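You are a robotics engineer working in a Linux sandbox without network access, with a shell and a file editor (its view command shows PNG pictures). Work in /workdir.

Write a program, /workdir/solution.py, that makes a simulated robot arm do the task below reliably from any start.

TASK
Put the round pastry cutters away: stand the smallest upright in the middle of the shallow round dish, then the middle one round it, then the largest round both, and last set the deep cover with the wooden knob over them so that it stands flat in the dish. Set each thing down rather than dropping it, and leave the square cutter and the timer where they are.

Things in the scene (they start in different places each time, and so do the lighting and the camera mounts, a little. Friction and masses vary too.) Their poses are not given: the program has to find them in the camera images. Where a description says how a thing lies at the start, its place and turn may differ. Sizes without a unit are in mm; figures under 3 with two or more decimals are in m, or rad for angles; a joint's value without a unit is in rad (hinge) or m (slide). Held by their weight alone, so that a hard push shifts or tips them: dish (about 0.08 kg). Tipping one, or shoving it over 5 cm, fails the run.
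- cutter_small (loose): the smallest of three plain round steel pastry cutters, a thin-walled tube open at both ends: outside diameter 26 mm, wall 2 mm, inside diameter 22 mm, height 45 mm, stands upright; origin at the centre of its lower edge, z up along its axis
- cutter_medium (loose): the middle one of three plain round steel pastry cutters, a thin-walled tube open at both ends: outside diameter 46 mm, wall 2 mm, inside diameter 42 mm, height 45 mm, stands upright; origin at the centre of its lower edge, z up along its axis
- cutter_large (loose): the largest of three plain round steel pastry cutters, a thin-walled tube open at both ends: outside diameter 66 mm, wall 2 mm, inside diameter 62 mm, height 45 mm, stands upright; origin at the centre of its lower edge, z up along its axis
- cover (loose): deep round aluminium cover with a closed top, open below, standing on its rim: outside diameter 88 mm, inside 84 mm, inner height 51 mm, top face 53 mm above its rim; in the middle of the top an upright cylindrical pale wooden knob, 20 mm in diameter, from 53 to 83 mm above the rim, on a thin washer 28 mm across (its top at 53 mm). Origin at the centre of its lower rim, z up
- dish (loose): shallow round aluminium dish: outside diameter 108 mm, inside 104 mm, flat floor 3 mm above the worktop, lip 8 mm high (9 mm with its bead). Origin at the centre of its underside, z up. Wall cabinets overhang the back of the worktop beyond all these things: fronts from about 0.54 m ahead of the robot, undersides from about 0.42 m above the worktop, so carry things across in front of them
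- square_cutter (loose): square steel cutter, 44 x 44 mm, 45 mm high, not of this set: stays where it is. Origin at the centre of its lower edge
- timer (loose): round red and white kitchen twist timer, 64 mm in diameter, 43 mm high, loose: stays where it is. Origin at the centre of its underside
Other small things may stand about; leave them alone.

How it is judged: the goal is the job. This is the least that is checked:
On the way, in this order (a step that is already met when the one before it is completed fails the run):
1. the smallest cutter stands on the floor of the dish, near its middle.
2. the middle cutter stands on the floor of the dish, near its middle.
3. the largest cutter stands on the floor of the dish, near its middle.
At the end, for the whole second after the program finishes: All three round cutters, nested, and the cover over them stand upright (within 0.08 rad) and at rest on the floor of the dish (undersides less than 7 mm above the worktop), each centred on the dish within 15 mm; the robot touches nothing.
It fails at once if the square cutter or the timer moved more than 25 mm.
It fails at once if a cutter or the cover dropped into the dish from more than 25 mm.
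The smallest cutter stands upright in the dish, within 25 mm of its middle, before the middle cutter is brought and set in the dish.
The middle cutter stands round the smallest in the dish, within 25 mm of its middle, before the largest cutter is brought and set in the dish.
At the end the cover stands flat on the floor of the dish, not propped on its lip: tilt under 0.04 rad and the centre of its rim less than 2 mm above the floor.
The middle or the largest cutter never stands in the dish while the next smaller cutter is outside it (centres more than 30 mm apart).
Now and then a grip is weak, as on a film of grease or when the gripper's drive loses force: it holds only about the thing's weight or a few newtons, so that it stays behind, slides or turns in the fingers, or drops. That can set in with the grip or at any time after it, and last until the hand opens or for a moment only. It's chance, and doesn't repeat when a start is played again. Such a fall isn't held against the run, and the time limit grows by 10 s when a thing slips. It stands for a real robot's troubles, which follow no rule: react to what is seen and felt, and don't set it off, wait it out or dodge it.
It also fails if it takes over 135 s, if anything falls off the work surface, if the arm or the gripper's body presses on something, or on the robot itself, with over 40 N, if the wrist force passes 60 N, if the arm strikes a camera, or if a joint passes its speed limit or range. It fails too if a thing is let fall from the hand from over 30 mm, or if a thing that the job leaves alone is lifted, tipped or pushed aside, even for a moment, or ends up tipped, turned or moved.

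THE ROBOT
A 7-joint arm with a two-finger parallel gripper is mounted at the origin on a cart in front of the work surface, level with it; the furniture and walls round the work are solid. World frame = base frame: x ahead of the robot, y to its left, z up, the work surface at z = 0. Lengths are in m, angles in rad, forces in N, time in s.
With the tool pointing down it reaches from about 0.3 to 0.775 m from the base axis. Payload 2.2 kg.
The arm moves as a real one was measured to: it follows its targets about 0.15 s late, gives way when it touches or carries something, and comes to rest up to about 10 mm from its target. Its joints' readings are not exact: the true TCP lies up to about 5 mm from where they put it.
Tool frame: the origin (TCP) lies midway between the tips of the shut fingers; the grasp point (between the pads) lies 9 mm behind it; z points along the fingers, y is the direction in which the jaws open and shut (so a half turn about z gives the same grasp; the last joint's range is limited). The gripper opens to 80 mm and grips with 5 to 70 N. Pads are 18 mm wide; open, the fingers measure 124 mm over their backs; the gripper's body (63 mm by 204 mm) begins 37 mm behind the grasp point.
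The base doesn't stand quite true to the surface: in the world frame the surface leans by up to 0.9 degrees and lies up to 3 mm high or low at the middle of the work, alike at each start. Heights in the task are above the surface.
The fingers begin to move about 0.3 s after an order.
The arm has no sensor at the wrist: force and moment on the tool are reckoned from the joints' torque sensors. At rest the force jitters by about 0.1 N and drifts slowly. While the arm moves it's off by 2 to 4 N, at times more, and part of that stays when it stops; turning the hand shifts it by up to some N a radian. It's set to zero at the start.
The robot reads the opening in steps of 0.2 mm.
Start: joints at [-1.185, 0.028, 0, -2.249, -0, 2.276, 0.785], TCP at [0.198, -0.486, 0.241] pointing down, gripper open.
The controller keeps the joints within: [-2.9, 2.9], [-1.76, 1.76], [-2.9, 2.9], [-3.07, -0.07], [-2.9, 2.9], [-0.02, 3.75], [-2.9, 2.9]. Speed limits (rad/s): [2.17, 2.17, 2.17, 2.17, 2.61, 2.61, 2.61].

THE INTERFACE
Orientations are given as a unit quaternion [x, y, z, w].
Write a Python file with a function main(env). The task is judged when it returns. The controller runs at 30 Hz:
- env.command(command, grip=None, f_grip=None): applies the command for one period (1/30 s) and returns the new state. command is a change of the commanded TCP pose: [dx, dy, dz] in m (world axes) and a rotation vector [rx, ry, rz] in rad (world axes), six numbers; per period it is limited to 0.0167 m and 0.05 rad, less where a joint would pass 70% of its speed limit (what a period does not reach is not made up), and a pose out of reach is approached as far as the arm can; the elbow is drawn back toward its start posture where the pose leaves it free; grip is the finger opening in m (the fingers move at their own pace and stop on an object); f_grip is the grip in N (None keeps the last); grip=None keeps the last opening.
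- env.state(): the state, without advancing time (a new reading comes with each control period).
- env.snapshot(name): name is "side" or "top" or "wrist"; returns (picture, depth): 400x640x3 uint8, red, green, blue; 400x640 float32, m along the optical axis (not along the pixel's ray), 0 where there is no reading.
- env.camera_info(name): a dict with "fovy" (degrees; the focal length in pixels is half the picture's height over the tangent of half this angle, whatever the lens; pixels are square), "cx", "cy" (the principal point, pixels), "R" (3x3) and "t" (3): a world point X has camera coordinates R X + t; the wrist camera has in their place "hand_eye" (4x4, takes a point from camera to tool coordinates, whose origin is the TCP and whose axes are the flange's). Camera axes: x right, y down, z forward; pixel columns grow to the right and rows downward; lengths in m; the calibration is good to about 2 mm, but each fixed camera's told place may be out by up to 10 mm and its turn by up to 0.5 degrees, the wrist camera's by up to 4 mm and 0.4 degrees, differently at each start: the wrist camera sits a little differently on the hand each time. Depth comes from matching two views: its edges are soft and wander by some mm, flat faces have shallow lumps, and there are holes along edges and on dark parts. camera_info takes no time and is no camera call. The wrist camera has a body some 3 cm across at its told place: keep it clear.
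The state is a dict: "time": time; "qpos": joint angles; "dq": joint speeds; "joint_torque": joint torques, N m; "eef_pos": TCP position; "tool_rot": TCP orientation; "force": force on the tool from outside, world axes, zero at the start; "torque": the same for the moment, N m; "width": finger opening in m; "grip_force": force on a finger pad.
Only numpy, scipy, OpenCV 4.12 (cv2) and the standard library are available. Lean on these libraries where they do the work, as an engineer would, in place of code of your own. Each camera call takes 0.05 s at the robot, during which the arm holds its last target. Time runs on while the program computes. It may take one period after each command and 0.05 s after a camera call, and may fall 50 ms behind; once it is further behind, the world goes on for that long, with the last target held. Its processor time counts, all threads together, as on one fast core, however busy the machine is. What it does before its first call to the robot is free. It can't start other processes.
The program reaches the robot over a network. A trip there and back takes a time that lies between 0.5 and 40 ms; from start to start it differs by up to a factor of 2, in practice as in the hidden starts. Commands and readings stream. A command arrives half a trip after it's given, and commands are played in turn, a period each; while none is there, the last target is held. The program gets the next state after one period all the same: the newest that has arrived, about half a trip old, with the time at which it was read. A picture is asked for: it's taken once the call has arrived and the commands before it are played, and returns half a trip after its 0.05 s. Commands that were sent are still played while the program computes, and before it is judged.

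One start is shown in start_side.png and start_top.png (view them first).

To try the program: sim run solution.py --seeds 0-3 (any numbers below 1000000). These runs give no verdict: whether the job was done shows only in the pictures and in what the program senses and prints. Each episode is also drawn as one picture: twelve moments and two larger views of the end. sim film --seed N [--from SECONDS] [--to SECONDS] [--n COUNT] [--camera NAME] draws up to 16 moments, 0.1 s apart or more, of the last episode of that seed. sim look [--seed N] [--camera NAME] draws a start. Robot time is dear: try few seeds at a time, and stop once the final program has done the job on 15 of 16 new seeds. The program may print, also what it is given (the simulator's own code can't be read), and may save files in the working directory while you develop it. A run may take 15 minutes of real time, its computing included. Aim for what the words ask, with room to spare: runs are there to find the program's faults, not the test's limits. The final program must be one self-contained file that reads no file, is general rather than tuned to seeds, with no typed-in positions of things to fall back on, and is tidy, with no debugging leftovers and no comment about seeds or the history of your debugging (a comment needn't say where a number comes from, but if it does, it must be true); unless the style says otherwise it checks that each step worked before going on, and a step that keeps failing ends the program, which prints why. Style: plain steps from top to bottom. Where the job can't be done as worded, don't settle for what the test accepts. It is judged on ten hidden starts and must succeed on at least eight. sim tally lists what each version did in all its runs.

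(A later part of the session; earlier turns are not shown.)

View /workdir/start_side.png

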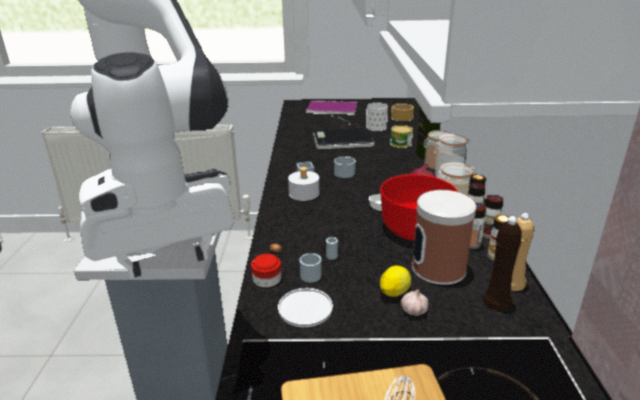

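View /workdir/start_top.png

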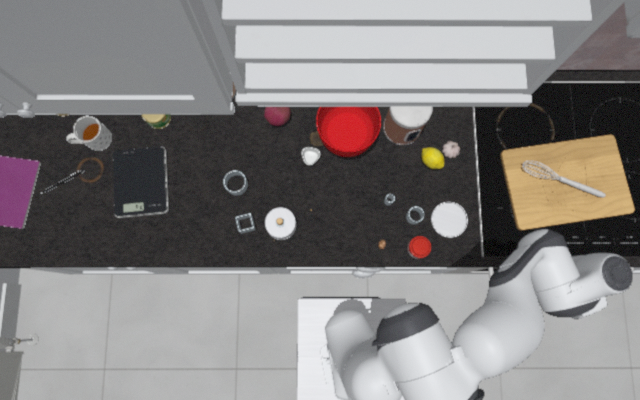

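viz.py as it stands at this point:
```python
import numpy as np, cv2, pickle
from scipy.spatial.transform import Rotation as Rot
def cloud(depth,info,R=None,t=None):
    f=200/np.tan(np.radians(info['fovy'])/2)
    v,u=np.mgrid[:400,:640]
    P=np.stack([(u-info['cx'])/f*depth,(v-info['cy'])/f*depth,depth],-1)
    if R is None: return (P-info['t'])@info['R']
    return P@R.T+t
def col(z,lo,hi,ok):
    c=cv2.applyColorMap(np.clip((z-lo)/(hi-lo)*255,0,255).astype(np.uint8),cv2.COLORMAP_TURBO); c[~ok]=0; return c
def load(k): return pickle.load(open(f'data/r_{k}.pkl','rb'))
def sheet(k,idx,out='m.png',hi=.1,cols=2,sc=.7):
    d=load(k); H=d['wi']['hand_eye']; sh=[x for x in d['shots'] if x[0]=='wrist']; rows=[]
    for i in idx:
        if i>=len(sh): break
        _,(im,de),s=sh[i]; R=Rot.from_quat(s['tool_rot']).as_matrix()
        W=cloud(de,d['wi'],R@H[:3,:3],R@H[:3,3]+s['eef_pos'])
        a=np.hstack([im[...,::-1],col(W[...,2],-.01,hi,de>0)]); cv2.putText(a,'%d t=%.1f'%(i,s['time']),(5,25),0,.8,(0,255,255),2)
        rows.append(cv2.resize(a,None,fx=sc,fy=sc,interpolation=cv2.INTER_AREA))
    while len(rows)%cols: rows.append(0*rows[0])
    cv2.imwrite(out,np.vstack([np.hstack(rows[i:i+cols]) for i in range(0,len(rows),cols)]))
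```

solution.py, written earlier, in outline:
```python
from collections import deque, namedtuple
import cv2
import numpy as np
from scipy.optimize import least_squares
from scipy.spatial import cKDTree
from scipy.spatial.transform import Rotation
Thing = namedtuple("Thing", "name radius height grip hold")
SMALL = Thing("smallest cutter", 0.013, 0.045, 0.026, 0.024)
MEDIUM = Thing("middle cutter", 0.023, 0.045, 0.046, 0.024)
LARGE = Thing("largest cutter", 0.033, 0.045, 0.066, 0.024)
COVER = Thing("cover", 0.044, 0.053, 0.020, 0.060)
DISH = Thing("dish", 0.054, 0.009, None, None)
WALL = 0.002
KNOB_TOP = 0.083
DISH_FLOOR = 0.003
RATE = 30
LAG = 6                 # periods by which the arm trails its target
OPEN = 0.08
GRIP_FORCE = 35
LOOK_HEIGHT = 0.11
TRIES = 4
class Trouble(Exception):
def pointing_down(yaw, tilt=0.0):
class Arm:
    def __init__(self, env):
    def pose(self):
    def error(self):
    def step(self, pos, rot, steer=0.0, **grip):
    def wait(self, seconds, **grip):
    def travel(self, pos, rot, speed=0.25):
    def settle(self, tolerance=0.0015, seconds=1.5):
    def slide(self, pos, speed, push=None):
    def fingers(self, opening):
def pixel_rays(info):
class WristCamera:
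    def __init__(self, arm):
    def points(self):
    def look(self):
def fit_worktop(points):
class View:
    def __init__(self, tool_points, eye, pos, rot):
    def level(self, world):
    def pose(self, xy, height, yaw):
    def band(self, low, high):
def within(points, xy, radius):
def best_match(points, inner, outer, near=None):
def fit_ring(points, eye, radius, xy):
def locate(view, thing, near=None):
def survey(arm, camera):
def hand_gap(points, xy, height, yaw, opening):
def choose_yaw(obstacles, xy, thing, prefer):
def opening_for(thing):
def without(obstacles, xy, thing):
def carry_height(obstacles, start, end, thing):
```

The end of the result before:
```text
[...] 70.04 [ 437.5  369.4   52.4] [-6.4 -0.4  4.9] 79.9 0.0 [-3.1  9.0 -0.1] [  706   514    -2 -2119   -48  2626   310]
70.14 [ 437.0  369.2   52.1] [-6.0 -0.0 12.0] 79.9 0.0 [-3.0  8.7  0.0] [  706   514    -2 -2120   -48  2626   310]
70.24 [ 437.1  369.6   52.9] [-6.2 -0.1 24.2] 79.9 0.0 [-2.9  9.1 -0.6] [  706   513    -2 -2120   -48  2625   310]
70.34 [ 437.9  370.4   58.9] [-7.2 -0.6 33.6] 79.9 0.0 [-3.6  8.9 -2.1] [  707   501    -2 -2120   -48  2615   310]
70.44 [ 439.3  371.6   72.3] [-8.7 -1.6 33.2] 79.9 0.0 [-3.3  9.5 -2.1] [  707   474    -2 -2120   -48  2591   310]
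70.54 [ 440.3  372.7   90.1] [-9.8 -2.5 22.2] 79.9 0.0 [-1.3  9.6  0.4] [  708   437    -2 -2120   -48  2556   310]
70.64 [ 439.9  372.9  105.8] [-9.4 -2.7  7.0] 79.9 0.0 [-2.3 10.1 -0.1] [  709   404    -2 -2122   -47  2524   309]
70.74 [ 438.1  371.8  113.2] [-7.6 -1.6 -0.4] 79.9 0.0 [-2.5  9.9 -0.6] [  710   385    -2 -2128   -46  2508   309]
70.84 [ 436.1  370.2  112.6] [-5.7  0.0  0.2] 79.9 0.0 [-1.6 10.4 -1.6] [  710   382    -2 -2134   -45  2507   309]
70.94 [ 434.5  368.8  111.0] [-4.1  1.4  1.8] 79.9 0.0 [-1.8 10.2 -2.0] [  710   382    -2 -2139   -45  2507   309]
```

```bash
cd /workdir; cat > an4.py <<'E'
from viz import *
np.set_printoptions(precision=1,suppress=True,linewidth=190,sign=' ',floatmode='fixed')
for k in ('9151','5917'):
  d=load(k); s0=d['shots'][0][2]; p=s0['eef_pos'].copy(); R=Rot.from_quat(s0['tool_rot']); L=d['log']; last=0; lastdir=0; g=0
  for i,(c,kw,s) in enumerate(L):
    p=p+c[:3]; R=Rot.from_rotvec(c[3:])*R
    if abs(s['grip_force']-g)>3: g=s['grip_force']; print('    grip %.2f %.1f %.1f'%(s['time'],g,s['width']*1000))
    if i<8 or i>=len(L)-1: continue
    v=(L[i+1][2]['eef_pos']-L[i-3][2]['eef_pos'])*7.5
    if 0.02<abs(v[2])<.065 and np.hypot(*v[:2])<.008 and s['time']-last>1.0 and s['eef_pos'][2]<.07:
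      last=s['time']; Z=Rot.from_euler('z',-np.arctan2(p[1],p[0]))
      print('%.1f'%last,'vz %.0f'%(v[2]*1e3),s['eef_pos']*1e3,Z.apply(p-s['eef_pos']-v*.15)*1e3,Z.apply((R*Rot.from_quat(s['tool_rot']).inv()).as_rotvec())*1e3)
E
python3 an4.py
```

```text
11.0 vz -61 [ 545.8  231.8   69.0] [ 8.8  2.0 -3.5] [  3.8 -28.2  -8.4]
    grip 12.64 35.0 24.7
22.6 vz -39 [ 397.8 -272.7   69.6] [ 7.3 -0.9 -3.8] [ -3.5 -21.7  15.1]
    grip 24.04 0.0 25.9
25.7 vz 23 [ 399.3 -273.5   41.7] [-5.4 -0.5  8.9] [-1.7 14.3 -5.2]
32.7 vz -60 [ 426.5  311.3   68.8] [ 8.7  2.0 -4.0] [  4.8 -23.6   6.9]
    grip 34.27 34.9 44.6
    grip 34.52 1.9 44.9
40.0 vz -60 [ 431.7  322.2   68.6] [ 9.2  1.5 -3.8] [ -5.8 -24.7 -14.7]
    grip 41.58 35.0 44.6
52.5 vz -40 [ 399.0 -272.6   69.7] [ 7.1  0.4 -3.6] [ 11.1 -23.0   5.7]
    grip 53.88 0.0 45.8
55.0 vz 24 [ 406.1 -278.5   37.2] [-9.1  0.4  3.1] [ 4.2 11.2 -5.1]
56.2 vz 23 [ 398.5 -272.6   52.5] [-5.8  0.6 25.7] [-5.5  9.1 -4.8]
61.2 vz -59 [ 493.7   62.8   68.4] [ 8.2 -0.2 -4.5] [ -9.7 -24.8  20.9]
    grip 62.72 35.0 66.2
72.6 vz -42 [ 397.3 -271.0   69.5] [ 7.1 -0.0 -2.1] [  8.3 -26.1  10.8]
73.7 vz -29 [ 399.2 -273.8   32.6] [ 6.6  0.3  0.5] [  9.6 -23.9   7.1]
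    grip 74.15 0.2 67.4
75.2 vz 23 [ 405.8 -277.6   40.3] [-8.6  0.0  3.3] [  5.6  11.2   4.7]
76.3 vz 23 [ 398.3 -271.9   56.0] [-5.7  0.1 25.6] [-2.4  9.2  4.4]
81.8 vz -55 [ 454.9 -102.0   69.4] [ 7.0  0.1 -0.8] [-12.0 -20.5  -2.5]
    grip 82.71 5.4 19.7
    grip 82.74 35.0 19.0
93.1 vz -21 [ 397.4 -274.4   69.6] [ 6.3  0.4  1.6] [  8.0 -20.9   2.4]
    grip 93.61 0.0 20.2
12.0 vz -42 [ 488.1 -252.2   68.6] [ 6.5 -0.4 -6.4] [ -3.0 -28.7  -4.0]
    grip 13.53 35.4 25.2
24.7 vz -44 [ 437.6  370.9   69.4] [ 8.1  0.6 -2.8] [-14.9 -21.3  -2.7]
25.7 vz -38 [ 438.2  370.8   28.7] [ 8.0  1.4 -1.9] [ -6.1 -20.1  -3.2]
    grip 26.09 19.9 25.2
    grip 26.12 0.0 26.9
27.8 vz 23 [ 438.7  371.7   35.2] [-5.6  3.2  8.8] [  8.1  20.9  12.1]
32.5 vz -43 [ 444.0  493.0   69.0] [ 9.7 -0.4  0.2] [-19.8 -31.3  -2.6]
    grip 34.22 35.1 45.8
43.1 vz -21 [ 435.9  370.2   65.9] [ 8.4 -0.3 -5.8] [ -9.4 -18.3  17.2]
    grip 44.51 19.9 45.8
    grip 44.54 0.0 47.5
46.3 vz 26 [ 438.9  371.0   38.7] [-5.7  0.8  8.2] [  0.2  20.0  11.1]
53.4 vz -60 [ 424.1   27.9   69.4] [ 7.3  1.4 -4.7] [ 12.4 -21.8  -4.5]
    grip 54.88 19.3 66.7
    grip 54.91 35.0 66.5
    grip 55.12 22.6 66.7
66.5 vz -25 [ 436.7  370.3   69.2] [ 8.1  1.3 -5.8] [  2.2 -13.7  -9.3]
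67.5 vz -25 [ 438.0  370.7   29.0] [ 7.5  1.0  0.5] [  8.2 -20.3  -5.3]
    grip 67.97 12.9 66.7
    grip 68.01 0.0 68.4
69.6 vz 21 [ 438.8  370.9   40.1] [-5.5  2.5  9.2] [  7.3  20.6  10.7]
76.1 vz -54 [ 481.9 -107.6   69.0] [ 7.5  0.5 -0.0] [  3.6 -20.1  -2.1]
    grip 77.00 35.2 19.2
88.9 vz -38 [ 438.5  370.5   69.7] [ 8.2  2.3  0.5] [  5.6 -20.5   0.5]
    grip 89.49 14.5 19.2
    grip 89.53 0.3 20.6
```

```bash
cd /workdir; cp solution.py v1.py; cat > solution.py <<'E'
"""Nest three round pastry cutters in the dish and set the cover over them.

The wrist camera's depth picture is the only means of finding things. A tool pose is six
numbers: x, y, z of the TCP, the yaw, and the tilt from straight down (about world x and y).
"""
from collections import deque, namedtuple

import cv2
import numpy as np
from scipy.ndimage import gaussian_filter1d
from scipy.optimize import least_squares
from scipy.sparse.csgraph import dijkstra
from scipy.spatial import cKDTree
from scipy.spatial.transform import Rotation

# grip: the diameter between the pads; hold: the TCP's height above the thing's lower edge
Thing = namedtuple("Thing", "name radius height grip hold")
SMALL = Thing("smallest cutter", 0.013, 0.045, 0.026, 0.024)
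MEDIUM = Thing("middle cutter", 0.023, 0.045, 0.046, 0.024)
LARGE = Thing("largest cutter", 0.033, 0.045, 0.066, 0.024)
COVER = Thing("cover", 0.044, 0.053, 0.020, 0.060)
DISH = Thing("dish", 0.054, 0.009, None, None)
ORDER = (SMALL, MEDIUM, LARGE, COVER)
WALL = 0.002
KNOB_TOP = 0.083
DISH_FLOOR = 0.003

RATE = 30
LAG = 6                # periods by which the arm trails its target
GRIP_FORCE = 35
LOOK_HEIGHT = 0.10     # of the TCP: above the knob, and the wrist still below the cabinets
CARRY_HEIGHT = 0.072   # of the load's lower edge: clears the cutters even if it slides to the fingertips
LANE = 0.48            # up to this x the hand may turn and rise, clear of the cabinets and what stands under them
TRIES = 5
UP = np.array([0.0, 0.0, 1.0])

# A thing's pose: the centre of its lower edge (x, y, height above the worktop) and its axis
Body = namedtuple("Body", "foot axis")


class Trouble(Exception):
    """A step did not work."""


def orientation(pose):
    return Rotation.from_rotvec([pose[4], pose[5], 0]) * Rotation.from_euler("ZX", [pose[3], np.pi])


def tilt_of(axis):
    """The rotation about x and y that takes the vertical to this axis."""
    return Rotation.align_vectors([axis], [UP])[0].as_rotvec()[:2]


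def distance(points, xy):
    return np.linalg.norm(points[..., :2] - xy[:2], axis=-1)


def opening_for(thing):
    return min(0.08, thing.grip + 0.022)


# ------------------------------------------------------------------ the arm

class Arm:
    def __init__(self, env):
        self.env = env
        self.state = env.state()
        ahead = self.rotation.apply([1, 0, 0])
        self.target = np.r_[self.position, np.arctan2(ahead[1], ahead[0]), 0, 0]
        self.trail = deque([self.target] * LAG, maxlen=LAG)
        self.held_width = None

    @property
    def position(self):
        return self.state["eef_pos"]

    @property
    def rotation(self):
        return Rotation.from_quat(self.state["tool_rot"])

    def grip_is_weak(self):
        return self.state["grip_force"] < 0.25 * GRIP_FORCE

    def error(self):
        """From where the tool is to where it should be by now: shift and rotation vector."""
        due = self.trail[0]
        return np.r_[due[:3] - self.position, (orientation(due) * self.rotation.inv()).as_rotvec()]

    def step(self, pose, extra=0.0, **grip):
        change = np.r_[pose[:3] - self.target[:3], (orientation(pose) * orientation(self.target).inv()).as_rotvec()]
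        self.state = self.env.command(change + extra, **grip)
        self.target = pose
        self.trail.append(pose)
        if self.held_width and self.state["width"] < self.held_width - 0.004:
            self.held_width = None
            raise Trouble("it slipped out of the fingers")

    def steer(self, pose):
        """A step that also works off the error which friction in the joints leaves."""
        self.step(pose, 0.09 * self.error())

    def wait(self, seconds, **grip):
        for _ in range(round(seconds * RATE)):
            self.step(self.target, **grip)

    def follow(self, waypoints, speed=0.28, stop=lambda: False):
        """Move smoothly along the waypoints. True if `stop` cut the move short."""
        poses = np.vstack([self.target, waypoints])
        legs = np.diff(poses, axis=0) / [speed, speed, speed, 1.2, 0.8, 0.8]
        times = np.r_[0, np.cumsum(np.linalg.norm(legs, axis=1))]
        ticks = np.arange(-7, times[-1] * RATE + 8) / RATE
        poses = np.column_stack([np.interp(ticks, times, column) for column in poses.T])
        for pose in gaussian_filter1d(poses, 3.5, axis=0, mode="nearest", truncate=2):
            self.step(pose)
            if stop():
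                return True
        self.wait(0.3)
        return False

    def settle(self):
        for _ in range(RATE):
            if np.linalg.norm(self.error()[:2]) < 0.002 and np.linalg.norm(self.error()[3:5]) < 0.02:
                break
            self.steer(self.target)

    def slide(self, goal, speed, stop):
        """Creep to a point straight above or below, slower while off the line. True if `stop` cut it short."""
        pace, arrived = 0.0, 0
        for _ in range(8 * RATE):
            way = goal[:3] - self.target[:3]
            left = np.linalg.norm(way)
            arrived += left < 1e-6
            if arrived > LAG:
                break
            on_line = np.interp(np.linalg.norm(self.error()[:2]), [0.0025, 0.006], [1, 0.2])
            pace = min(pace + 0.008, speed * on_line, 0.012 + 3 * left)
            self.steer(self.target + np.r_[way * min(1, pace / RATE / max(left, 1e-9)), 0, 0, 0])
            if stop():
                return True
        return False

    def lower(self, goal, speed):
        """Go down to the goal, or until something pushes back."""
        forces = deque(maxlen=RATE)

        def touched():
            forces.append(self.state["force"][2])
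            return forces[-1] > np.median(forces) + 4

        return self.slide(goal, speed, touched)

    def rise(self, height, stop=lambda: False):
        """Go straight up after going down. The joints' slack is taken up first, or the tool would swing outward."""
        x, y = self.target[:2] / np.linalg.norm(self.target[:2])
        slack = np.array([-0.014 * x, -0.014 * y, 0.008, -0.038 * y, 0.038 * x, 0])
        for _ in range(3):
            self.step(self.target, slack / 3)
        return self.slide(self.target[:3] + height * UP, 0.08, stop)

    def open(self, opening):
        self.held_width = None
        self.step(self.target, grip=opening, f_grip=GRIP_FORCE)

    def await_fingers(self):
        self.wait(0.4)
        widths = deque(maxlen=4)
        for _ in range(2 * RATE):
            self.step(self.target)
            widths.append(self.state["width"])
            if len(widths) == widths.maxlen and np.ptp(widths) < 0.0005:
                break

    def grasp(self, width):
        self.step(self.target, grip=0.0, f_grip=GRIP_FORCE)
        self.await_fingers()
        if abs(self.state["width"] - width) > 0.004:
            raise Trouble(f"the fingers closed to {1000 * self.state['width']:.0f} mm")
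        self.held_width = self.state["width"]

    def release(self, thing):
        self.open(opening_for(thing))
        self.await_fingers()


# ------------------------------------------------------------------ seeing

class WristCamera:
    def __init__(self, arm):
        self.arm = arm
        info = arm.env.camera_info("wrist")
        self.focal = 200 / np.tan(np.radians(info["fovy"]) / 2)
        row, column = np.mgrid[:400, :640]
        rays = np.dstack([column - info["cx"], row - info["cy"], np.full(row.shape, self.focal)]) / self.focal
        self.rays = rays @ info["hand_eye"][:3, :3].T
        self.eye = info["hand_eye"][:3, 3].copy()
        # The open fingertips are in the picture, and show how far off the camera's told place is.
        depth = arm.env.snapshot("wrist")[1]
        points = self.rays * depth[..., None] + self.eye
        tips = points[(depth > 0) & (points[..., 2] < 0.015)]
        left, right = tips[tips[:, 1] < 0, 1], tips[tips[:, 1] > 0, 1]
        front, middle = np.percentile(tips[:, 0], 90), (np.percentile(left, 99) + np.percentile(right, 1)) / 2
        self.eye[:2] -= np.clip([front - 0.009, middle], -0.005, 0.005)

    def look(self):
        depth = self.arm.env.snapshot("wrist")[1]
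        self.arm.state = self.arm.env.state()
        tool = self.rays * depth[..., None] + self.eye
        fingers = ((depth > 0) & (tool[..., 2] < 0.003) & (abs(tool[..., 0]) < 0.016)
                   & (abs(tool[..., 1]) > self.arm.state["width"] / 2))
        good = (depth > 0) & (depth < 0.7) & (cv2.dilate(np.uint8(fingers), np.ones((21, 21))) == 0)
        # Where the depth jumps, it is smeared over points that lie in mid-air.
        jump = cv2.dilate(depth, np.ones((3, 3))) + cv2.dilate(np.where(depth > 0, -depth, -9), np.ones((3, 3)))
        solid = jump < 8 * depth / self.focal
        return View(tool[good], solid[good], self.eye, self.arm.position, self.arm.rotation)


def fit_worktop(points):
    """The plane z = a x + b y + c that most of the low points lie on."""
    low = points[::60]
    low = low[(abs(low[:, 2]) < 0.025) & (low[:, 0] > 0.22)]
    if len(low) < 100:
        raise Trouble("the worktop is not in view")
    basis = np.c_[low[:, :2], np.ones(len(low))]
    trios = np.random.default_rng(0).integers(len(low), size=(120, 3))
    planes = (np.linalg.pinv(basis[trios]) @ low[trios, 2:])[..., 0]
    plane = planes[np.argmax((abs(planes @ basis.T - low[:, 2]) < 0.001).sum(axis=1))]
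    for _ in range(3):
        on = abs(basis @ plane - low[:, 2]) < 0.0015
        plane = np.linalg.lstsq(basis[on], low[on, 2], rcond=None)[0]
    return plane


class View:
    """One wrist picture as points, levelled so that the worktop in it is z = 0."""

    def __init__(self, tool_points, solid, eye, position, rotation):
        world = tool_points @ rotation.as_matrix().T + position
        a, b, c = fit_worktop(world)
        self.lean = Rotation.from_rotvec([b, -a, 0])
        self.origin = np.r_[0, 0, c]
        points = self.level(world)
        self.points = points[points[:, 2] > 0.005]
        self.solid = points[solid & (points[:, 2] > 0.012)]
        self.eye = self.level(rotation.apply(eye) + position)
        self.tcp = self.level(position)
        self.tool = self.lean.inv() * rotation

    def level(self, world):
        return (world - self.origin) @ self.lean.as_matrix()

    def pose(self, tcp, yaw, axis=UP):
        """The tool pose for a levelled point, with the tool pointing against the axis."""
        return np.r_[self.lean.apply(tcp) + self.origin, yaw, tilt_of(self.lean.apply(axis))]

    def band(self, low, high):
        return self.points[(self.points[:, 2] > low) & (self.points[:, 2] < high)]


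def best_match(points, inner, outer):
    """The spot where the points best fill a ring and leave its surroundings empty, and its score."""
    cell, corner, shape = 0.002, np.array([0.15, -0.55]), (280, 650)
    index = np.round((points[:, :2] - corner) / cell).astype(int)
    grid = np.zeros(shape, np.float32)
    grid[tuple(index[((index >= 0) & (index < shape)).all(axis=1)].T)] = 1
    reach = int(outer / cell) + 5
    radius = cell * np.hypot(*np.mgrid[-reach:reach + 1, -reach:reach + 1])
    ring = (radius > inner) & (radius < outer)
    inside = (radius > inner - 0.007) & (radius < inner - 0.003)
    outside = (radius > outer + 0.003) & (radius < outer + 0.007)
    score = cv2.filter2D(grid, -1, ring / ring.sum() - inside / max(inside.sum(), 1) - outside / outside.sum())
    return corner + cell * np.array(np.unravel_index(score.argmax(), shape)), score.max()


def fit_ring(points, radius, xy):
    """The centre of an upright thin wall near xy, and the share of the way round on which it is found."""
    radius -= WALL / 2
    for reach in (0.009, 0.004):
        wall = points[abs(distance(points, xy) - radius) < reach]
        if len(wall) < 30:
            return xy, 0.0
        wall = wall[::1 + len(wall) // 1500]
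        xy = least_squares(lambda centre: distance(wall, centre) - radius, xy, loss="cauchy", f_scale=0.0015).x
    wall = points[abs(distance(points, xy) - radius - 0.002) < 0.007]
    miss = distance(wall, xy) - radius
    sector = np.arctan2(wall[:, 1] - xy[1], wall[:, 0] - xy[0]) // (np.pi / 12)
    return xy, sum(abs(np.median(miss[sector == s])) < 0.002 for s in np.unique(sector)) / 24


def lip_points(view):
    """Points as high as the dish's lip, without the feet of taller things."""
    low = view.band(0.0052, 0.012)
    gap = cKDTree(view.band(0.016, 0.04)[::3, :2]).query(low[:, :2], distance_upper_bound=0.004)[0]
    return low[gap > 0.004]


def spot(view, thing):
    """Where in the view the thing seems to stand upright, and how well it matches (1 at best)."""
    if thing is COVER:
        xy, score = best_match(view.band(0.047, 0.095), -0.01, thing.radius - 0.001)
        return xy, score * (np.sum(distance(view.band(0.075, 0.092), xy) < 0.02) > 50)
    points = lip_points(view) if thing is DISH else view.band(0.026, 0.052)
    xy, score = best_match(points, thing.radius - 0.003, thing.radius + 0.001)
    xy, share = fit_ring(points, thing.radius, xy)
    return xy, min(share, 2 * score)


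def surface_distance(points, eye, thing, body):
    """How far each point is from the side of the thing's wall, top or knob that faces the eye."""
    along = (points - body.foot) @ body.axis
    outward = points - body.foot - np.outer(along, body.axis)
    facing = np.sign(np.sum(outward * (eye - points), axis=1))
    radius = np.linalg.norm(outward, axis=1) - facing * WALL / 2
    wall, knob = thing.radius - WALL / 2, (thing.grip - WALL) / 2
    faces = [(wall, wall, 0, thing.height)]
    if thing is COVER:
        faces += [(0, wall, thing.height, thing.height), (knob, knob, thing.height, KNOB_TOP),
                  (0, knob, KNOB_TOP, KNOB_TOP)]
    return np.min([np.hypot(radius - np.clip(radius, r0, r1), along - np.clip(along, z0, z1))
                   for r0, r1, z0, z1 in faces], axis=0)


def fit_body(points, eye, thing, guess, reach=0.012):
    """The thing's pose near a guess, and how many of the points lie on it."""
    across = np.linalg.svd([guess.axis])[2][1:]

    def body(change):
        axis = guess.axis + change[3:] @ across / thing.height
        axis /= np.linalg.norm(axis)
        return Body(guess.foot + change[:3] + (guess.axis - axis) * thing.height / 2, axis)

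    change = np.zeros(5)
    for reach, noise in ((reach, 0.003), (0.004, 0.001)):
        near = points[surface_distance(points, eye, thing, body(change)) < reach]
        if len(near) < 50:
            return guess, 0
        near = near[::1 + len(near) // 800]
        change = least_squares(lambda c: surface_distance(near, eye, thing, body(c)), change,
                               loss="cauchy", f_scale=noise, x_scale=0.003, ftol=1e-4, max_nfev=25).x
    return body(change), np.sum(surface_distance(points, eye, thing, body(change)) < 0.0015)


def lean_of(body):
    return np.arccos(min(1, body.axis[2]))


def apart_from(points, thing, body, margin=0.008):
    """The points outside the thing."""
    along = (points - body.foot) @ body.axis
    radius = np.linalg.norm(points - body.foot - np.outer(along, body.axis), axis=1)
    top = KNOB_TOP if thing is COVER else thing.height
    return points[(radius > thing.radius + margin) | (along < -margin) | (along > top + margin)]


def find_stray(view, thing, known):
    """The thing in any pose among the points that known things don't explain, or None."""
    points = view.solid[cKDTree(known[:, :2]).query(view.solid[:, :2], distance_upper_bound=0.008)[0] > 0.008]
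    if len(points) < 200:
        return None
    some = points[::1 + len(points) // 400]
    crowd = cKDTree(some).query_ball_point(some, thing.radius + 0.02, return_length=True)
    points = points[distance(points, some[crowd.argmax()]) < 2 * thing.radius + 0.03]
    points = points[::1 + len(points) // 1500]
    low, high = np.percentile(points, [2, 98], axis=0)
    centre = np.r_[(low[:2] + high[:2]) / 2, high[2] / 2]
    turns = [(0, 0)] + [(yaw, 30) for yaw in range(0, 360, 90)] + [(yaw, 90) for yaw in range(0, 180, 45)]
    axes = Rotation.from_euler("ZY", turns, degrees=True).apply(UP)
    body, count = max((fit_body(points, view.eye, thing, Body(centre - axis * thing.height / 2, axis), 0.03)
                       for axis in axes), key=lambda fit: fit[1])
    print("  stray", body, count, len(points))
    if count < 0.6 * len(points):
        return None
    if body.axis[2] < 0 and thing is not COVER:
        body = Body(body.foot + thing.height * body.axis, -body.axis)
    return fit_body(view.points, view.eye, thing, body, 0.005)[0]


def find_standing(view, thing, xy, floor=0.0):
    """The thing standing upright near xy, or None."""
    points = view.points[distance(view.points, xy) < thing.radius + 0.02]
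    body, count = fit_body(points, view.eye, thing, Body(np.r_[xy[:2], floor], UP))
    top = thing.height + floor
    rim = points[(abs(points[:, 2] - top) < 0.004) & (distance(points, body.foot) > thing.radius - 0.003)]
    share = fit_ring(rim, thing.radius, body.foot[:2])[1]
    print("  standing", thing.name, body.foot, "lean %.3f" % lean_of(body), count, "%.2f" % share)
    return body if share > 0.7 and lean_of(body) < 0.06 else None


def find_held(view, thing):
    """The thing's pose between the fingers, where it may have slid or turned."""
    axis = view.tool.apply(-UP)
    points = view.band(view.tcp[2] - thing.hold - 0.022, view.tcp[2] + 0.03)
    points = points[distance(points, view.tcp) < thing.radius + 0.03][::6]
    body, count = max((fit_body(points, view.eye, thing, Body(view.tcp - (thing.hold + slid) * axis, axis))
                       for slid in (0, 0.012)), key=lambda fit: fit[1])
    print("  held", view.tool.inv().apply(body.foot - view.tcp), view.tool.inv().apply(body.axis), count, len(points))
    if count < 0.5 * len(points) or count < 100:
        raise Trouble("it is not seen between the fingers")
    return body


# ------------------------------------------------------------------ the scene and the way through it

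def thinned(points):
    cells = np.round(points / 0.004).astype(int)
    return points[np.unique(cells @ [1000000, 1000, 1], return_index=True)[1]]


def sweep(arm, camera):
    """Pictures of the worktop, by turns looking down at its front and ahead at its back."""
    views = []
    for y, ahead in ((-0.22, False), (-0.1, True), (0.08, False), (0.22, True), (0.38, False)):
        arm.follow([0.46, y, 0.21, 0, 0, -0.72] if ahead else [0.41, y, 0.23, 0, 0, -0.3])
        views.append(camera.look())
    return views


class Scene:
    """Where the things are, and points on everything that stands on the worktop."""

    def __init__(self, views):
        feet = np.array([view.pose(view.tcp * [1, 1, 0], 0) for view in views])
        self.ground = np.poly1d(np.polyfit(feet[:, 1], feet[:, 2], 1))
        self.points = thinned(np.vstack([view.solid for view in views]))
        self.points = self.points[(self.points[:, 0] > 0.22) & (self.points[:, 2] < 0.25)]
        self.places = {}
        self.dish_yaw = 0.0
        self.nest_offset = np.zeros(2)
        for thing in (DISH, *ORDER):
            found = [spot(view, thing) for view in views]
            xy, score = max(found, key=lambda f: f[1])
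            print(thing.name, xy, [round(float(f[1]), 2) for f in found])
            if score < 0.7:
                raise Trouble(f"the {thing.name} is nowhere to be seen")
            self.places[thing] = xy

    def forget(self, xy, radius):
        self.points = self.points[distance(self.points, xy) > radius]

    def add(self, points):
        self.points = thinned(np.vstack([self.points, points]))

    def hand_gap(self, pose, opening):
        """The least distance from the fingers, the gripper's body and the camera to anything."""
        local = (self.points[distance(self.points, pose) < 0.22] - pose[:3]) @ orientation(pose).as_matrix()
        boxes = [((0, 0, -0.1), (0.011, opening / 2 + 0.018, 0.1)),
                 ((0, 0, -0.146), (0.032, 0.102, 0.1)),
                 ((0.081, -0.012, -0.174), (0.02, 0.02, 0.1))]
        return min(np.linalg.norm(np.maximum(abs(local - centre) - half, 0), axis=1).min(initial=1)
                   for centre, half in boxes)

    def best_yaw(self, xy, thing, now):
        """The yaw with room to grip or set down the thing at xy, and not far from the present one."""
        yaws = np.arctan2(xy[1], xy[0]) + np.arange(-1.75, 3.4, 0.1)
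        gaps = np.array([self.hand_gap(np.r_[xy, thing.hold, yaw, 0, 0], opening_for(thing)) for yaw in yaws])
        best = np.argmax(np.minimum(gaps, 0.02) - 0.002 * abs(yaws - now) - 0.001 * abs(yaws))
        print("  yaw %.2f gap %.3f" % (yaws[best], gaps[best]))
        return yaws[best]

    def is_clear(self, xy, thing):
        """Is there bare worktop to stand the thing on?"""
        return (distance(self.points, xy).min() > max(thing.radius, opening_for(thing) / 2) + 0.02
                and distance(self.places[DISH], xy) > DISH.radius + thing.radius + 0.015)

    def route(self, start, end, end_yaw, load=None):
        """Waypoints from a pose to above a spot: out to the lane, across, and in. A load keeps over bare worktop."""
        first, last = np.minimum([start[:2], end], [LANE, np.inf])
        across, height = np.linspace(first, last, 10), LOOK_HEIGHT
        if load:
            grid = np.mgrid[0.28:LANE + 0.005:0.01, -0.42:0.62:0.01].reshape(2, -1).T
            tall = np.vstack([self.points[self.points[:, 2] > CARRY_HEIGHT - 0.012, :2], [0, 0]])
            room = cKDTree(self.points[:, :2]).query(grid)[0] - load.radius
            tall_room = cKDTree(tall).query(grid)[0] - load.radius
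            cost = (1 + np.interp(room, [0, 0.025], [5, 0]) + np.interp(tall_room, [0.015, 0.04], [40, 0])
                    + np.interp(np.linalg.norm(grid, axis=1), [0.32, 0.37], [10, 0])
                    + np.interp(grid[:, 0], [0.29, 0.35], [5, 0]))
            steps = cKDTree(grid).sparse_distance_matrix(cKDTree(grid), 0.023).multiply(cost).tocsr()
            before = dijkstra(steps, indices=distance(grid, first).argmin(), return_predecessors=True)[1]
            nodes = [distance(grid, last).argmin()]
            while before[nodes[-1]] >= 0:
                nodes.append(before[nodes[-1]])
            across = np.vstack([first, grid[nodes[-2:0:-1]], last])
            below = cKDTree(np.vstack([across, np.linspace(start[:2], first, 8), np.linspace(last, end, 8)])).query(
                self.points[:, :2])[0] < load.radius + 0.015
            height = max(CARRY_HEIGHT, self.points[below, 2].max(initial=0) + 0.012) + load.hold
        xy = np.vstack([np.linspace(start[:2], first, 5)[1:], across, np.linspace(last, end, 5)[1:]])
        yaw = np.r_[[start[3]] * 4, np.linspace(start[3], end_yaw, len(across)), [end_yaw] * 4]
        z = self.ground(xy[:, 1]) + np.interp(xy[:, 0], [LANE + 0.02, LANE + 0.045], [height, min(height, LOOK_HEIGHT)])
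        return np.c_[xy, z, yaw, np.zeros((len(xy), 2))]


# ------------------------------------------------------------------ the steps

def look_at(arm, camera, scene, xy, yaw):
    """Bring the empty hand above a spot and take a picture."""
    waypoints = scene.route(arm.target, xy, yaw)
    if arm.target[2] > waypoints[0, 2] + 0.05:
        waypoints = waypoints[-5:]
    arm.follow(waypoints)
    return camera.look()


def search(arm, camera, scene, thing):
    """Look for a thing that has strayed: where it was last, then all over the worktop."""
    view = look_at(arm, camera, scene, scene.places[thing], arm.target[3])
    body = find_stray(view, thing, scene.points)
    if body is None:
        look_at(arm, camera, scene, np.minimum(arm.target[:2], [LANE, np.inf]), 0)
        body = next(filter(None, (find_stray(view, thing, scene.points) for view in sweep(arm, camera))), None)
    if body is None:
        raise Trouble("it is nowhere to be seen")
    scene.places[thing] = (body.foot + body.axis * thing.height / 2)[:2]


def pick_up(arm, camera, scene, thing):
    scene.forget(scene.places[thing], thing.radius + 0.01)
    yaw = scene.best_yaw(scene.places[thing], thing, arm.target[3])
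    arm.open(opening_for(thing))
    view = look_at(arm, camera, scene, scene.places[thing], yaw)
    body = find_standing(view, thing, scene.places[thing]) or find_stray(view, thing, scene.points)
    if body is None:
        raise Trouble("it is not where it was seen")
    if lean_of(body) > 0.6:
        raise Trouble("it lies on its side")
    axis = body.axis if lean_of(body) > 0.06 else UP
    grip = view.pose(body.foot + thing.hold * body.axis, yaw, axis)
    scene.places[thing] = body.foot[:2]
    arm.follow(view.pose(body.foot + LOOK_HEIGHT * axis, yaw, axis))
    if arm.lower(grip, 0.07) and arm.position[2] > grip[2] + 0.005:
        raise Trouble("the hand met something on its way down")
    print("  down", arm.error())
    arm.grasp(thing.grip)
    lift = min(CARRY_HEIGHT, LOOK_HEIGHT + 0.005 - thing.hold) if grip[0] > LANE + 0.02 else CARRY_HEIGHT
    if arm.grip_is_weak() or arm.rise(lift - 0.01, stop=arm.grip_is_weak):
        arm.lower(grip, 0.1)
        raise Trouble("the grip is weak")


def carry_to_dish(arm, scene, thing):
    nest = scene.points[distance(scene.points, scene.places[DISH]) < DISH.radius]
    scene.forget(scene.places[DISH], DISH.radius)
    scene.dish_yaw = scene.best_yaw(scene.places[DISH], thing, arm.target[3])
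    waypoints = scene.route(arm.target, scene.places[DISH], scene.dish_yaw, thing)
    scene.add(nest)
    if arm.follow(waypoints, 0.22, stop=lambda: arm.grip_is_weak() and scene.is_clear(arm.target, thing)):
        arm.lower(np.r_[arm.target[:2], scene.ground(arm.target[1]) + thing.hold - 0.006], 0.12)
        raise Trouble("the grip weakened on the way, so it was put down")


def set_down(arm, camera, scene, thing):
    for _ in range(3):
        view = camera.look()
        held = find_held(view, thing)
        dish, share = fit_ring(lip_points(view), DISH.radius, scene.places[DISH])
        print("  dish", dish, "%.2f" % share, dish - scene.places[DISH])
        if share > 0.2:
            scene.places[DISH] = dish
        # The tool pose that stands the thing upright, midway between the dish's centre and that of the nest so far.
        upright = Rotation.from_rotvec([*tilt_of(held.axis), 0]).inv()
        axis = (upright * view.tool).apply(-UP)
        turn = orientation(np.r_[0, 0, 0, scene.dish_yaw, tilt_of(axis)]) * view.tool.inv()
        tcp = np.r_[scene.places[DISH] + scene.nest_offset / 2, DISH_FLOOR] + turn.apply(view.tcp - held.foot)
        above = max(0.06, min(held.foot[2], CARRY_HEIGHT) - DISH_FLOOR)
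        arm.follow(view.pose(tcp + above * UP, scene.dish_yaw, axis))
        arm.settle()
        hit = arm.lower(view.pose(tcp - 0.008 * UP, scene.dish_yaw, axis), 0.05)
        short = view.level(arm.position)[2] - tcp[2]
        print("  set", hit, "%.4f" % short, arm.error())
        if short < 0.003:
            return
        print(f"The {thing.name} stopped {1000 * short:.0f} mm above the dish's floor; lifting it to try again.")
        arm.rise(above - short)
        arm.wait(0.2)
    raise Trouble("it does not go down into the dish")


def let_go(arm, scene, thing):
    """Open the fingers and draw the hand up off the thing."""
    arm.release(thing)
    height = arm.target[2] - scene.ground(arm.target[1])
    if height < LOOK_HEIGHT - 0.015:
        arm.rise(LOOK_HEIGHT - 0.01 - height)


def count_nested(arm, camera, scene, expected):
    """Look into the dish: how many of the first `expected` things stand there as they should?"""
    view = look_at(arm, camera, scene, scene.places[DISH], scene.dish_yaw)
    dish, share = fit_ring(lip_points(view), DISH.radius, scene.places[DISH])
    print("  dish", dish, "%.2f" % share, dish - scene.places[DISH])
    if share > 0.2:
        scene.places[DISH] = dish
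    scene.nest_offset = np.zeros(2)
    if expected == len(ORDER):
        cover = find_standing(view, COVER, dish, DISH_FLOOR)
        if cover and distance(cover.foot, dish) < 0.01 and lean_of(cover) < 0.02 and cover.foot[2] < DISH_FLOOR + 0.002:
            return expected
    for count, thing in enumerate(ORDER[:min(expected, 3)]):
        body = find_standing(view, thing, dish + scene.nest_offset, DISH_FLOOR)
        if body is None or distance(body.foot, dish) > 0.007:
            return count
        scene.nest_offset = body.foot[:2] - dish
        print("  offset", scene.nest_offset)
        scene.add(view.solid[distance(view.solid, body.foot) < thing.radius + 0.003])
    return min(expected, 3)


def main(env):
    arm = Arm(env)
    camera = WristCamera(arm)
    scene = Scene(sweep(arm, camera))
    nested, failures, strayed = 0, 0, False
    while nested < len(ORDER):
        thing = ORDER[nested]
        print("%.1f" % arm.state["time"], thing.name)
        try:
            if strayed:
                search(arm, camera, scene, thing)
            pick_up(arm, camera, scene, thing)
            carry_to_dish(arm, scene, thing)
            set_down(arm, camera, scene, thing)
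        except Trouble as trouble:
            print(f"{arm.state['time']:.1f} Trouble with the {thing.name}: {trouble}.", arm.position)
        scene.places[thing] = arm.position[:2]
        let_go(arm, scene, thing)
        before = nested
        if distance(arm.position, scene.places[DISH]) < 0.13:
            nested = count_nested(arm, camera, scene, nested + 1)
        strayed = nested <= before
        failures += strayed
        if failures == TRIES:
            print("Giving up")
            return
    print("Done.")
E
cat > replay.py <<'E'
from solution import *
import pickle,time
np.set_printoptions(precision=4,suppress=True,linewidth=200)
class Fake:
    def __init__(s,k):
        s.d=pickle.load(open(f'data/r_{k}.pkl','rb')); s.sh=[x for x in s.d['shots'] if x[0]=='wrist']; s.i=0
    def state(s): return s.sh[s.i][2]
    def snapshot(s,n): return s.sh[s.i][1]
    def camera_info(s,n): return s.d['wi']
def rig(k):
    e=Fake(k); a=Arm(e); c=WristCamera(a)
    def view(i): e.i=i; return c.look()
    return view
E
cat > t2.py <<'E'
from replay import *
V=rig('9151')
sc=Scene([V(i) for i in range(1,5)])
for i,th in ((5,SMALL),(9,MEDIUM),(16,LARGE),(20,COVER)):
    v=V(i); t=time.time(); find_standing(v,th,sc.places[th]); t1=time.time()
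    sc.forget(sc.places[th],th.radius+.01); print(find_stray(v,th,sc.points),t1-t,time.time()-t1)
    t=time.time();y=sc.best_yaw(sc.places[th],th,0); r=sc.route(np.r_[sc.places[th],.1,y,0,0],sc.places[DISH],0,th); print(r[::6,:4],time.time()-t)
for i,th in ((7,SMALL),(14,MEDIUM),(18,LARGE),(22,COVER)):
    v=V(i); t=time.time();find_held(v,th); print(fit_ring(lip_points(v),.054,sc.places[DISH]),time.time()-t)
for i,n in ((8,1),(15,2),(19,3),(23,4)):
    v=V(i); d,s=fit_ring(lip_points(v),.054,sc.places[DISH]); print(d,s)
    for th in (ORDER[:n] if n<4 else [COVER]): find_standing(v,th,d,.003)
E
python3 t2.py
```

```text
dish [ 0.3984 -0.2719] [1.0, 0.46, 0.17, 0.12]
smallest cutter [0.5457 0.2335] [0.29, 0.46, 1.0, 0.83]
middle cutter [0.4266 0.3104] [0.25, 0.33, 1.0, 1.0]
largest cutter [0.4931 0.0608] [0.66, 1.0, 1.0, 0.21]
cover [ 0.45  -0.104] [0.99, 0.98, 0.0, 0.0]
  standing smallest cutter [0.5477 0.2317 0.0018] lean 0.019 3300 1.00
  stray Body(foot=array([0.7063, 0.1974, 0.0352]), axis=array([-0.592 ,  0.775 ,  0.2212])) 600 1488
None 0.06096339225769043 1.0060005187988281
  yaw -0.05 gap 0.043
[[ 0.5293  0.2335  0.0956 -0.0456]
 [ 0.46    0.19    0.0959 -0.042 ]
 [ 0.42    0.07    0.0967 -0.031 ]
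 [ 0.37   -0.05    0.0975 -0.0201]
 [ 0.37   -0.17    0.0983 -0.0091]
 [ 0.3984 -0.2719  0.099   0.    ]] 0.21548867225646973
  standing middle cutter [0.4276 0.3109 0.0022] lean 0.005 6201 1.00
  stray Body(foot=array([0.4277, 0.3109, 0.0017]), axis=array([-0.0006, -0.0046,  1.    ])) 1244 1249
Body(foot=array([0.4276, 0.3109, 0.0052]), axis=array([-0.0045, -0.0038,  1.    ])) 0.06289863586425781 0.5609714984893799
  yaw -0.02 gap 0.057
[[ 0.4266  0.3104  0.0951 -0.021 ]
 [ 0.43    0.27    0.0953 -0.0197]
 [ 0.43    0.15    0.0961 -0.0157]
 [ 0.4     0.03    0.0969 -0.0118]
 [ 0.37   -0.07    0.0976 -0.0079]
 [ 0.36   -0.15    0.0982 -0.0039]
 [ 0.3984 -0.2719  0.099   0.    ]] 0.2144787311553955
  standing largest cutter [0.4951 0.062  0.0029] lean 0.022 9748 1.00
  stray Body(foot=array([0.5989, 0.0917, 0.0107]), axis=array([0.0763, 0.3961, 0.915 ])) 241 1320
None 0.05875253677368164 0.8957550525665283
  yaw 0.27 gap 0.013
[[ 0.4899  0.0608  0.0967  0.2727]
 [ 0.44    0.05    0.0968  0.2517]
 [ 0.38   -0.02    0.0973  0.1888]
 [ 0.37   -0.08    0.0977  0.1259]
 [ 0.36   -0.17    0.0983  0.0629]
 [ 0.3984 -0.2719  0.099   0.    ]] 0.20827269554138184
  standing cover [ 0.4527 -0.104   0.0002] lean 0.001 31541 1.00
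  stray Body(foot=array([ 0.4526, -0.1036,  0.0002]), axis=array([-0.0014,  0.0007,  1.    ])) 1386 1427
Body(foot=array([ 0.4527, -0.1037,  0.0002]), axis=array([-0.0014, -0.0016,  1.    ])) 0.11240553855895996 1.0252163410186768
  yaw 0.02 gap 0.052
[[ 0.45   -0.104   0.1338  0.0229]
 [ 0.45   -0.12    0.134   0.0191]
 [ 0.44   -0.23    0.1347  0.0076]
 [ 0.3984 -0.2719  0.135   0.    ]] 0.25508546829223633
  held [-0.0025  0.0008  0.0235] [ 0.0113 -0.0174 -0.9998] 1332 1430
(array([ 0.3985, -0.2752]), np.float64(1.0)) 0.16567587852478027
  held [-0.0031 -0.      0.0237] [-0.0013  0.0091 -1.    ] 3044 3223
(array([ 0.399 , -0.2753]), np.float64(1.0)) 0.17460942268371582
  held [-0.0039 -0.      0.0231] [ 0.0039  0.0042 -1.    ] 4220 4482
(array([ 0.3989, -0.2745]), np.float64(1.0)) 0.17007231712341309
  held [-0.0042 -0.0002  0.0582] [-0.0018  0.0045 -1.    ] 6119 6302
(array([ 0.397 , -0.2754]), np.float64(0.625)) 0.22997331619262695
[ 0.4    -0.2704] 1.0
  standing smallest cutter [ 0.3994 -0.2756  0.0053] lean 0.008 3651 1.00
[ 0.4001 -0.2705] 1.0
  standing smallest cutter [ 0.4003 -0.2756  0.0047] lean 0.031 2899 0.75
  standing middle cutter [ 0.3999 -0.2744  0.0038] lean 0.006 5624 1.00
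[ 0.4    -0.2702] 0.7916666666666666
  standing smallest cutter [ 0.3997 -0.2761  0.004 ] lean 0.016 2783 0.67
  standing middle cutter [ 0.4003 -0.2772  0.005 ] lean 0.081 4567 0.67
  standing largest cutter [ 0.3994 -0.2728  0.0044] lean 0.002 7478 1.00
[ 0.399  -0.2704] 0.5
  standing cover [ 0.3939 -0.2759  0.0032] lean 0.002 30198 1.00
```

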